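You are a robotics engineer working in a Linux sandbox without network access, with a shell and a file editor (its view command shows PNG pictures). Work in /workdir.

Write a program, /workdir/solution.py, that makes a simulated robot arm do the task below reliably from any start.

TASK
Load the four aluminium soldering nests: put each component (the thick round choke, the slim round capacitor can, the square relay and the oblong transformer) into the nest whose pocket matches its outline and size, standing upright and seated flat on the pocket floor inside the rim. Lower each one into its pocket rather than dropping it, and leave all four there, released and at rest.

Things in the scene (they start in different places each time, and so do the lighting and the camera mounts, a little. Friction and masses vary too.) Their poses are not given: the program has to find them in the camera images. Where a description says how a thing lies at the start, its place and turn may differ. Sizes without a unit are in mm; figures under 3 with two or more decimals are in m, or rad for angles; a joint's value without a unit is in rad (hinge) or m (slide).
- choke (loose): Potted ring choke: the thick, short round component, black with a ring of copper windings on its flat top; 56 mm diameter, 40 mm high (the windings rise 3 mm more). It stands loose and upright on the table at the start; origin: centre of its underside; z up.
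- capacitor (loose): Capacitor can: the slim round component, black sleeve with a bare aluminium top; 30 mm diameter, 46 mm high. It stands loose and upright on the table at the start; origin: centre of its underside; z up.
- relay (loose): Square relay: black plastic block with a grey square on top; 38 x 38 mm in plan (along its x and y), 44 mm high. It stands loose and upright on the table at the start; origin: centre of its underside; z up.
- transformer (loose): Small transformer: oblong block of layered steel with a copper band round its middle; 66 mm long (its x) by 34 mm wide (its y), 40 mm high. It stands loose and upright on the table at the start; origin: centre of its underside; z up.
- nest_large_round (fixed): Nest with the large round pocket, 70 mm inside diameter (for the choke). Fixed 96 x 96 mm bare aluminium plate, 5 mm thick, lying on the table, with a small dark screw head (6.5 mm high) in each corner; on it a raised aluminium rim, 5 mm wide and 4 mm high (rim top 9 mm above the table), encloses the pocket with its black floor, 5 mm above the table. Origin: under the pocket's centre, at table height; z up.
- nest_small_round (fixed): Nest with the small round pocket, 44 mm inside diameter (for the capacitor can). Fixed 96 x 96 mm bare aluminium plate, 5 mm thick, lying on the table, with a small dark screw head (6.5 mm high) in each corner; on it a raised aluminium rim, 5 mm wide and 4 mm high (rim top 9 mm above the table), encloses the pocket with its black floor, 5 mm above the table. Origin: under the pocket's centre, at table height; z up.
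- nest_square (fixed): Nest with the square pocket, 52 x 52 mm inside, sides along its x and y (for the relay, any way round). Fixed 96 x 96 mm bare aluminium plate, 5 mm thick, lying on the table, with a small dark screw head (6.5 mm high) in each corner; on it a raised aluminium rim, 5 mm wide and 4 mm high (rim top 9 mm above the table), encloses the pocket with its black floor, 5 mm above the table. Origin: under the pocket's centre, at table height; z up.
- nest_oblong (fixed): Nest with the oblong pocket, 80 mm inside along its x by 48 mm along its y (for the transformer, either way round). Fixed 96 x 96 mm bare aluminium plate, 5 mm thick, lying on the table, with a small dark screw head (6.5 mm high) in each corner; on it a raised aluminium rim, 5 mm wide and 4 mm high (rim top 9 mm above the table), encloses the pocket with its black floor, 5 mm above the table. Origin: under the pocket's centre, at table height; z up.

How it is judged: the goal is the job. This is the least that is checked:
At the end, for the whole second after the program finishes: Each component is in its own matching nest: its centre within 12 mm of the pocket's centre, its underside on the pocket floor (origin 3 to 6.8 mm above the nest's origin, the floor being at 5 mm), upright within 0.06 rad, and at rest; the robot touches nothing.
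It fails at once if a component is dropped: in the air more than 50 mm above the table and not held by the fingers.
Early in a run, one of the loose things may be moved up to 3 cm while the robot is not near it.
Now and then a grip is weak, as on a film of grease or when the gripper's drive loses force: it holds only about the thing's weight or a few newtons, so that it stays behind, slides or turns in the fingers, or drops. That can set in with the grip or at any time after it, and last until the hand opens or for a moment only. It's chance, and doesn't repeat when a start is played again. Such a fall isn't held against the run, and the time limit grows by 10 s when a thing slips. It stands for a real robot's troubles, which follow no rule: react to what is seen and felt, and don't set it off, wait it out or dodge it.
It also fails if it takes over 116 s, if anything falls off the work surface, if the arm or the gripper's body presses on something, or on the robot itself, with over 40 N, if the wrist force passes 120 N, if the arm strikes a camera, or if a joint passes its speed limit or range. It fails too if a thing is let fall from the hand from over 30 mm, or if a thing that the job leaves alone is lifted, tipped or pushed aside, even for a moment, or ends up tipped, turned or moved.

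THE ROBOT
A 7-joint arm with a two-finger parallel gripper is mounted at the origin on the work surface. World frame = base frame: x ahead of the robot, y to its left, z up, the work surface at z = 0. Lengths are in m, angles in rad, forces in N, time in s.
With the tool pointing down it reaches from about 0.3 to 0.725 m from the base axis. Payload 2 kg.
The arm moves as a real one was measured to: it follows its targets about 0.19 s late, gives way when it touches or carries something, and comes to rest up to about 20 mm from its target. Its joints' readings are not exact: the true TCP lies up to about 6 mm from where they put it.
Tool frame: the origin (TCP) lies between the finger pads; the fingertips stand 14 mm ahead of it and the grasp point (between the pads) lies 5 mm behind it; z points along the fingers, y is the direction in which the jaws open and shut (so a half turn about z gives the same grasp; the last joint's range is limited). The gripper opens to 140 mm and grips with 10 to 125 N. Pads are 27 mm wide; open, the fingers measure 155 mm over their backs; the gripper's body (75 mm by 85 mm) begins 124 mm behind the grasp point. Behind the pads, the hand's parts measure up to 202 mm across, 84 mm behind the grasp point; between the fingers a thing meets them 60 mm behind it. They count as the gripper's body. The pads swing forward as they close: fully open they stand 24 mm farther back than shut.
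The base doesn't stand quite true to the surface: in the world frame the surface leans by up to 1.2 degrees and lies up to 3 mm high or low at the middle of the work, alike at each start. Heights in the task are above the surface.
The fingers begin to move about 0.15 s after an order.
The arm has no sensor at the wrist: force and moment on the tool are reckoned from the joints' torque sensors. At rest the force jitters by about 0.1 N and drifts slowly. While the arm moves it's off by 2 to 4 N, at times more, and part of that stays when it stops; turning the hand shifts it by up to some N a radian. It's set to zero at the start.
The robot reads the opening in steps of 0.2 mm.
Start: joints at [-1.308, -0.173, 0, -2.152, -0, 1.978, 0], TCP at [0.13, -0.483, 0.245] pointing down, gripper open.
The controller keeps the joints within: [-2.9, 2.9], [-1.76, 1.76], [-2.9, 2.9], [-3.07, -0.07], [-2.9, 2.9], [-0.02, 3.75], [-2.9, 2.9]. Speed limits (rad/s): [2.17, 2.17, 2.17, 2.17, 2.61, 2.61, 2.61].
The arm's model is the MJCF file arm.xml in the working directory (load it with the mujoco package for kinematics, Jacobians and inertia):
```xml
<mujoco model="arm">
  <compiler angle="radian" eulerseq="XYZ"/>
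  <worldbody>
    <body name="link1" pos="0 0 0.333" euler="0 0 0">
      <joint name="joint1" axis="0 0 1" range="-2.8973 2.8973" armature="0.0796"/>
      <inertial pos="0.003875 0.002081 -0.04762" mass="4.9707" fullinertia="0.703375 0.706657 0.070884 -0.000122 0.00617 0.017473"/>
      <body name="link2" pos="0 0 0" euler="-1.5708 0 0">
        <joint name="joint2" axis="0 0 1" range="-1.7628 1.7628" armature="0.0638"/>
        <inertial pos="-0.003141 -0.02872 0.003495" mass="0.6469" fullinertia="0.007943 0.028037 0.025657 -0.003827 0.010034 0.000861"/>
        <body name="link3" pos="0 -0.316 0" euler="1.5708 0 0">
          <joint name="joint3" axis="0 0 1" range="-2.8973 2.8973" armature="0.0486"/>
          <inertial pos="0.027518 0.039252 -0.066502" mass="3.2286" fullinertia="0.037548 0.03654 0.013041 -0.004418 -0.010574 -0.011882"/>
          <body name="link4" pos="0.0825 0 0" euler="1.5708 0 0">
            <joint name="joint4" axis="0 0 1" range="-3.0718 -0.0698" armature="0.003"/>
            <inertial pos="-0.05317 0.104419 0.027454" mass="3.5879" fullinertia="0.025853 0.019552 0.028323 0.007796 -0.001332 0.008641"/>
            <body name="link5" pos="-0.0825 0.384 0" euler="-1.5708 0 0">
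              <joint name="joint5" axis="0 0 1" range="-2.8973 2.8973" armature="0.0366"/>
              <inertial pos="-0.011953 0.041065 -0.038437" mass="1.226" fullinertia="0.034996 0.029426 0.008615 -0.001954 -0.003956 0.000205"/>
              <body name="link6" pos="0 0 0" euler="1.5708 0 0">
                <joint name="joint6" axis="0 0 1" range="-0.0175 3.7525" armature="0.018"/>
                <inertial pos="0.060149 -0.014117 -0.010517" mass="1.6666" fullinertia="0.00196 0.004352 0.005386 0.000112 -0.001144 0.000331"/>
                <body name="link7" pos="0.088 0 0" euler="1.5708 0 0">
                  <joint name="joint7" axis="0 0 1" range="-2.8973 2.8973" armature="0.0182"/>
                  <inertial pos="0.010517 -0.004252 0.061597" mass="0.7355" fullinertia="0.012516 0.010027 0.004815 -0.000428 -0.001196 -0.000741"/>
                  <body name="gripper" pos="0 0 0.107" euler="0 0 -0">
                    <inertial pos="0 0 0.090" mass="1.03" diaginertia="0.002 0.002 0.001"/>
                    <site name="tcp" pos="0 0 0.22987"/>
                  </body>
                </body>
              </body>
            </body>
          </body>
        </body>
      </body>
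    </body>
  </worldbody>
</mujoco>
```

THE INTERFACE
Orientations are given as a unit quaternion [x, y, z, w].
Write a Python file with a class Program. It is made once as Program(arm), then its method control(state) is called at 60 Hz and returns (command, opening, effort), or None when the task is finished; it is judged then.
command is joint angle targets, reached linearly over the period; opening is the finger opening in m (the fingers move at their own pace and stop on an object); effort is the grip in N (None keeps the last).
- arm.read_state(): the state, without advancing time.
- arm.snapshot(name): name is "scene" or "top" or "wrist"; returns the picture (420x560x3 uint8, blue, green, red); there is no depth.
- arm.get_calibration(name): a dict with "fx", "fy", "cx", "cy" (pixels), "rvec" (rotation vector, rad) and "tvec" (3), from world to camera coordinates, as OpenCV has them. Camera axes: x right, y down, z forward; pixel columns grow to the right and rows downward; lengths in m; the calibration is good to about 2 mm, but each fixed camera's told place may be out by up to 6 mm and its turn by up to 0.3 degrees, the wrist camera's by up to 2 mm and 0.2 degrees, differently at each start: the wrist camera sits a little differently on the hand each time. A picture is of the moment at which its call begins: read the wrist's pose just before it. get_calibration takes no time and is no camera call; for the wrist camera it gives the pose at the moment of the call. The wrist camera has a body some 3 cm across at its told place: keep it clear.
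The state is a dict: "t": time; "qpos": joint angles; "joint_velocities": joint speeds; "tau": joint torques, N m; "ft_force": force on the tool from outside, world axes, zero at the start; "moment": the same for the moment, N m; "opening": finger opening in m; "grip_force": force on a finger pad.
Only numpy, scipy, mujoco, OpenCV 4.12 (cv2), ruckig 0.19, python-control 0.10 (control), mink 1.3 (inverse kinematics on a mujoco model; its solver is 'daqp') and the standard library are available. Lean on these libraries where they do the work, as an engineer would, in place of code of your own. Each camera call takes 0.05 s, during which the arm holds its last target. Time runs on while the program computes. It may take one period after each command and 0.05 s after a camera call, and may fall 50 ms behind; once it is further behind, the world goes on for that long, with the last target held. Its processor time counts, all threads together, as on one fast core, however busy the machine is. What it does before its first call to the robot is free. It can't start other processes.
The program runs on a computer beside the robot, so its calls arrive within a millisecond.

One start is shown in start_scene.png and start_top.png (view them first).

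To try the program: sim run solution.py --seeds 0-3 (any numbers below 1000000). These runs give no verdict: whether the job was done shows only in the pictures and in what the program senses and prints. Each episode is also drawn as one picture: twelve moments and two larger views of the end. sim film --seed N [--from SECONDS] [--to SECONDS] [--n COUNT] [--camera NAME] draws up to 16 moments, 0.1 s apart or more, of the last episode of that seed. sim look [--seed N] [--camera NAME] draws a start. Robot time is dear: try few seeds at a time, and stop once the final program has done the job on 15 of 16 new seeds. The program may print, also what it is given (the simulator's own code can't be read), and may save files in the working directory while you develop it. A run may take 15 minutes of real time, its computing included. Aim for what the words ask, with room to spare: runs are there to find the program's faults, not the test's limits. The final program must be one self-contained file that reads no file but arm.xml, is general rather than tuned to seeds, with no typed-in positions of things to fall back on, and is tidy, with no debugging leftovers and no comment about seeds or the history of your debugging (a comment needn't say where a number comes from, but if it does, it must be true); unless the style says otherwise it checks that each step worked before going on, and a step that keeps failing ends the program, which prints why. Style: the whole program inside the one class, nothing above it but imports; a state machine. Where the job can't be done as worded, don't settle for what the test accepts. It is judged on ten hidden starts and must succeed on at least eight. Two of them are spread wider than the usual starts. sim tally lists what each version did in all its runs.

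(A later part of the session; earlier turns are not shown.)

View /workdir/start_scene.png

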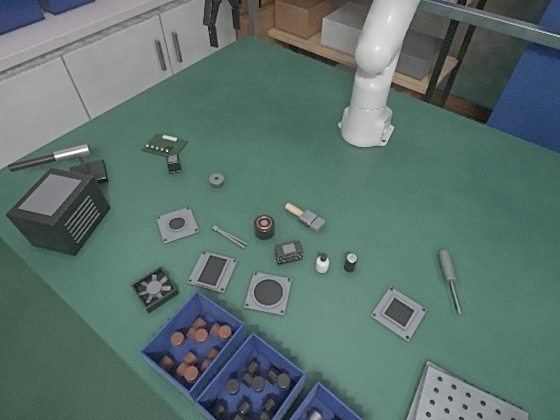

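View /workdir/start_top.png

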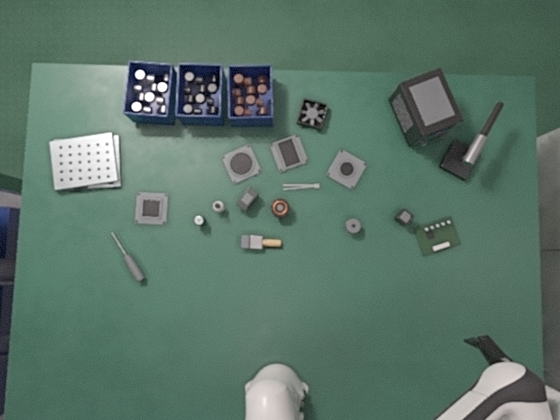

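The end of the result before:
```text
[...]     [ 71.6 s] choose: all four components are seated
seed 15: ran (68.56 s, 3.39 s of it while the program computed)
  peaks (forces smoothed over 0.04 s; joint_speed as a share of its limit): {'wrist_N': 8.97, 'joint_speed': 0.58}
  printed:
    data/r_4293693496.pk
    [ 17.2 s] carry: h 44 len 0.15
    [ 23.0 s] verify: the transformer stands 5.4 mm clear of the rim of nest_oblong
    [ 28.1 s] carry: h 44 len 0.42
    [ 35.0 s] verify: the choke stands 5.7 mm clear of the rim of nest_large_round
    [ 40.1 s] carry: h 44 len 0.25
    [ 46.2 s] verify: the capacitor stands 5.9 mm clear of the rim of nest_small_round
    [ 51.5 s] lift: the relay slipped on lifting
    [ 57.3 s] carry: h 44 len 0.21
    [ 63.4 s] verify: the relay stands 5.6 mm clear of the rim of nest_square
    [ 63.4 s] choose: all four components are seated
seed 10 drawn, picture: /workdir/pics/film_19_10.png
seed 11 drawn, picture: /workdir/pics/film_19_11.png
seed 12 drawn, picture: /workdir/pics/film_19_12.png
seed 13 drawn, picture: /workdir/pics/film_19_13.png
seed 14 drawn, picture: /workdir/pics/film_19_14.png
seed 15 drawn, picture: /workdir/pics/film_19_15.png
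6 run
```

```bash
cd /workdir; python dev/show.py data/r_4293693496.pk 47 64; cp m2.png m3.png; cp m.png m4.png; python dev/show.py data/r_4291231634.pk 40 61; python -c "
import cv2,numpy as np
cv2.imwrite('m2.png',np.vstack([cv2.imread('m2.png'),cv2.imread('m3.png')]))"
cat > dev/diff.py <<'E'
import pickle,sys,cv2,numpy as np
R=[]
for f in sys.argv[1:]:
    T=[p['img'] for p in pickle.load(open(f,'rb'))[1] if p['name']=='top']
    a,b=T[0],T[-1];R.append(np.hstack([cv2.resize(x[90:300,70:490],None,fx=1.5,fy=1.5,interpolation=cv2.INTER_CUBIC) for x in (a,b,cv2.absdiff(a,b).clip(0,60)*4)]))
cv2.imwrite('d.png',np.vstack(R))
E
python dev/diff.py data/r_4208* data/r_429*
```

View /workdir/m2.png

View /workdir/m.png

View /workdir/d.png

```text
48.4 approach relay 0.65 [3.7 0.6]
50.9 grasp relay 0.56 [ 0.6 -0.   0.1]
51.5 lift relay 0.92 [ 0.  -2.3  0. ]
54.3 approach relay 0.81 [ 3.5 -2.6]
56.6 grasp relay 0.87 [-0.7 -1.6 -0.4]
57.3 lift relay 0.95 [-0.  -0.1 -0.3]
59.7 align relay 0.92 [-0.2 -0.2 -0.7] | 0.87 [ 1.7 -0.8  0.1]
63.4 verify relay 0.94 [ 0.4 -0.8]
41.3 approach relay 0.81 [ 0.3 -0.2]
43.8 grasp relay 0.85 [ 0.4  1.1 -1.7]
44.4 lift relay 0.30 [-1.9 -2.4 17.1]
47.2 approach relay 0.85 [ 1.  -0.2]
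49.5 grasp relay 0.33 [-1.7 -2.1 16.4]
51.5 approach relay 0.77 [ 0.1 -0.3]
53.8 grasp relay 0.91 [ 0.1  0.1 -1.3]
54.5 lift relay 0.91 [ 0.   0.  -1.1]
57.0 align relay 0.97 [-0.  -0.7  0.8] | 1.00 [ 0.4 -0.1  0.2]
60.5 verify relay 0.96 [-0.8 -0.6]
```

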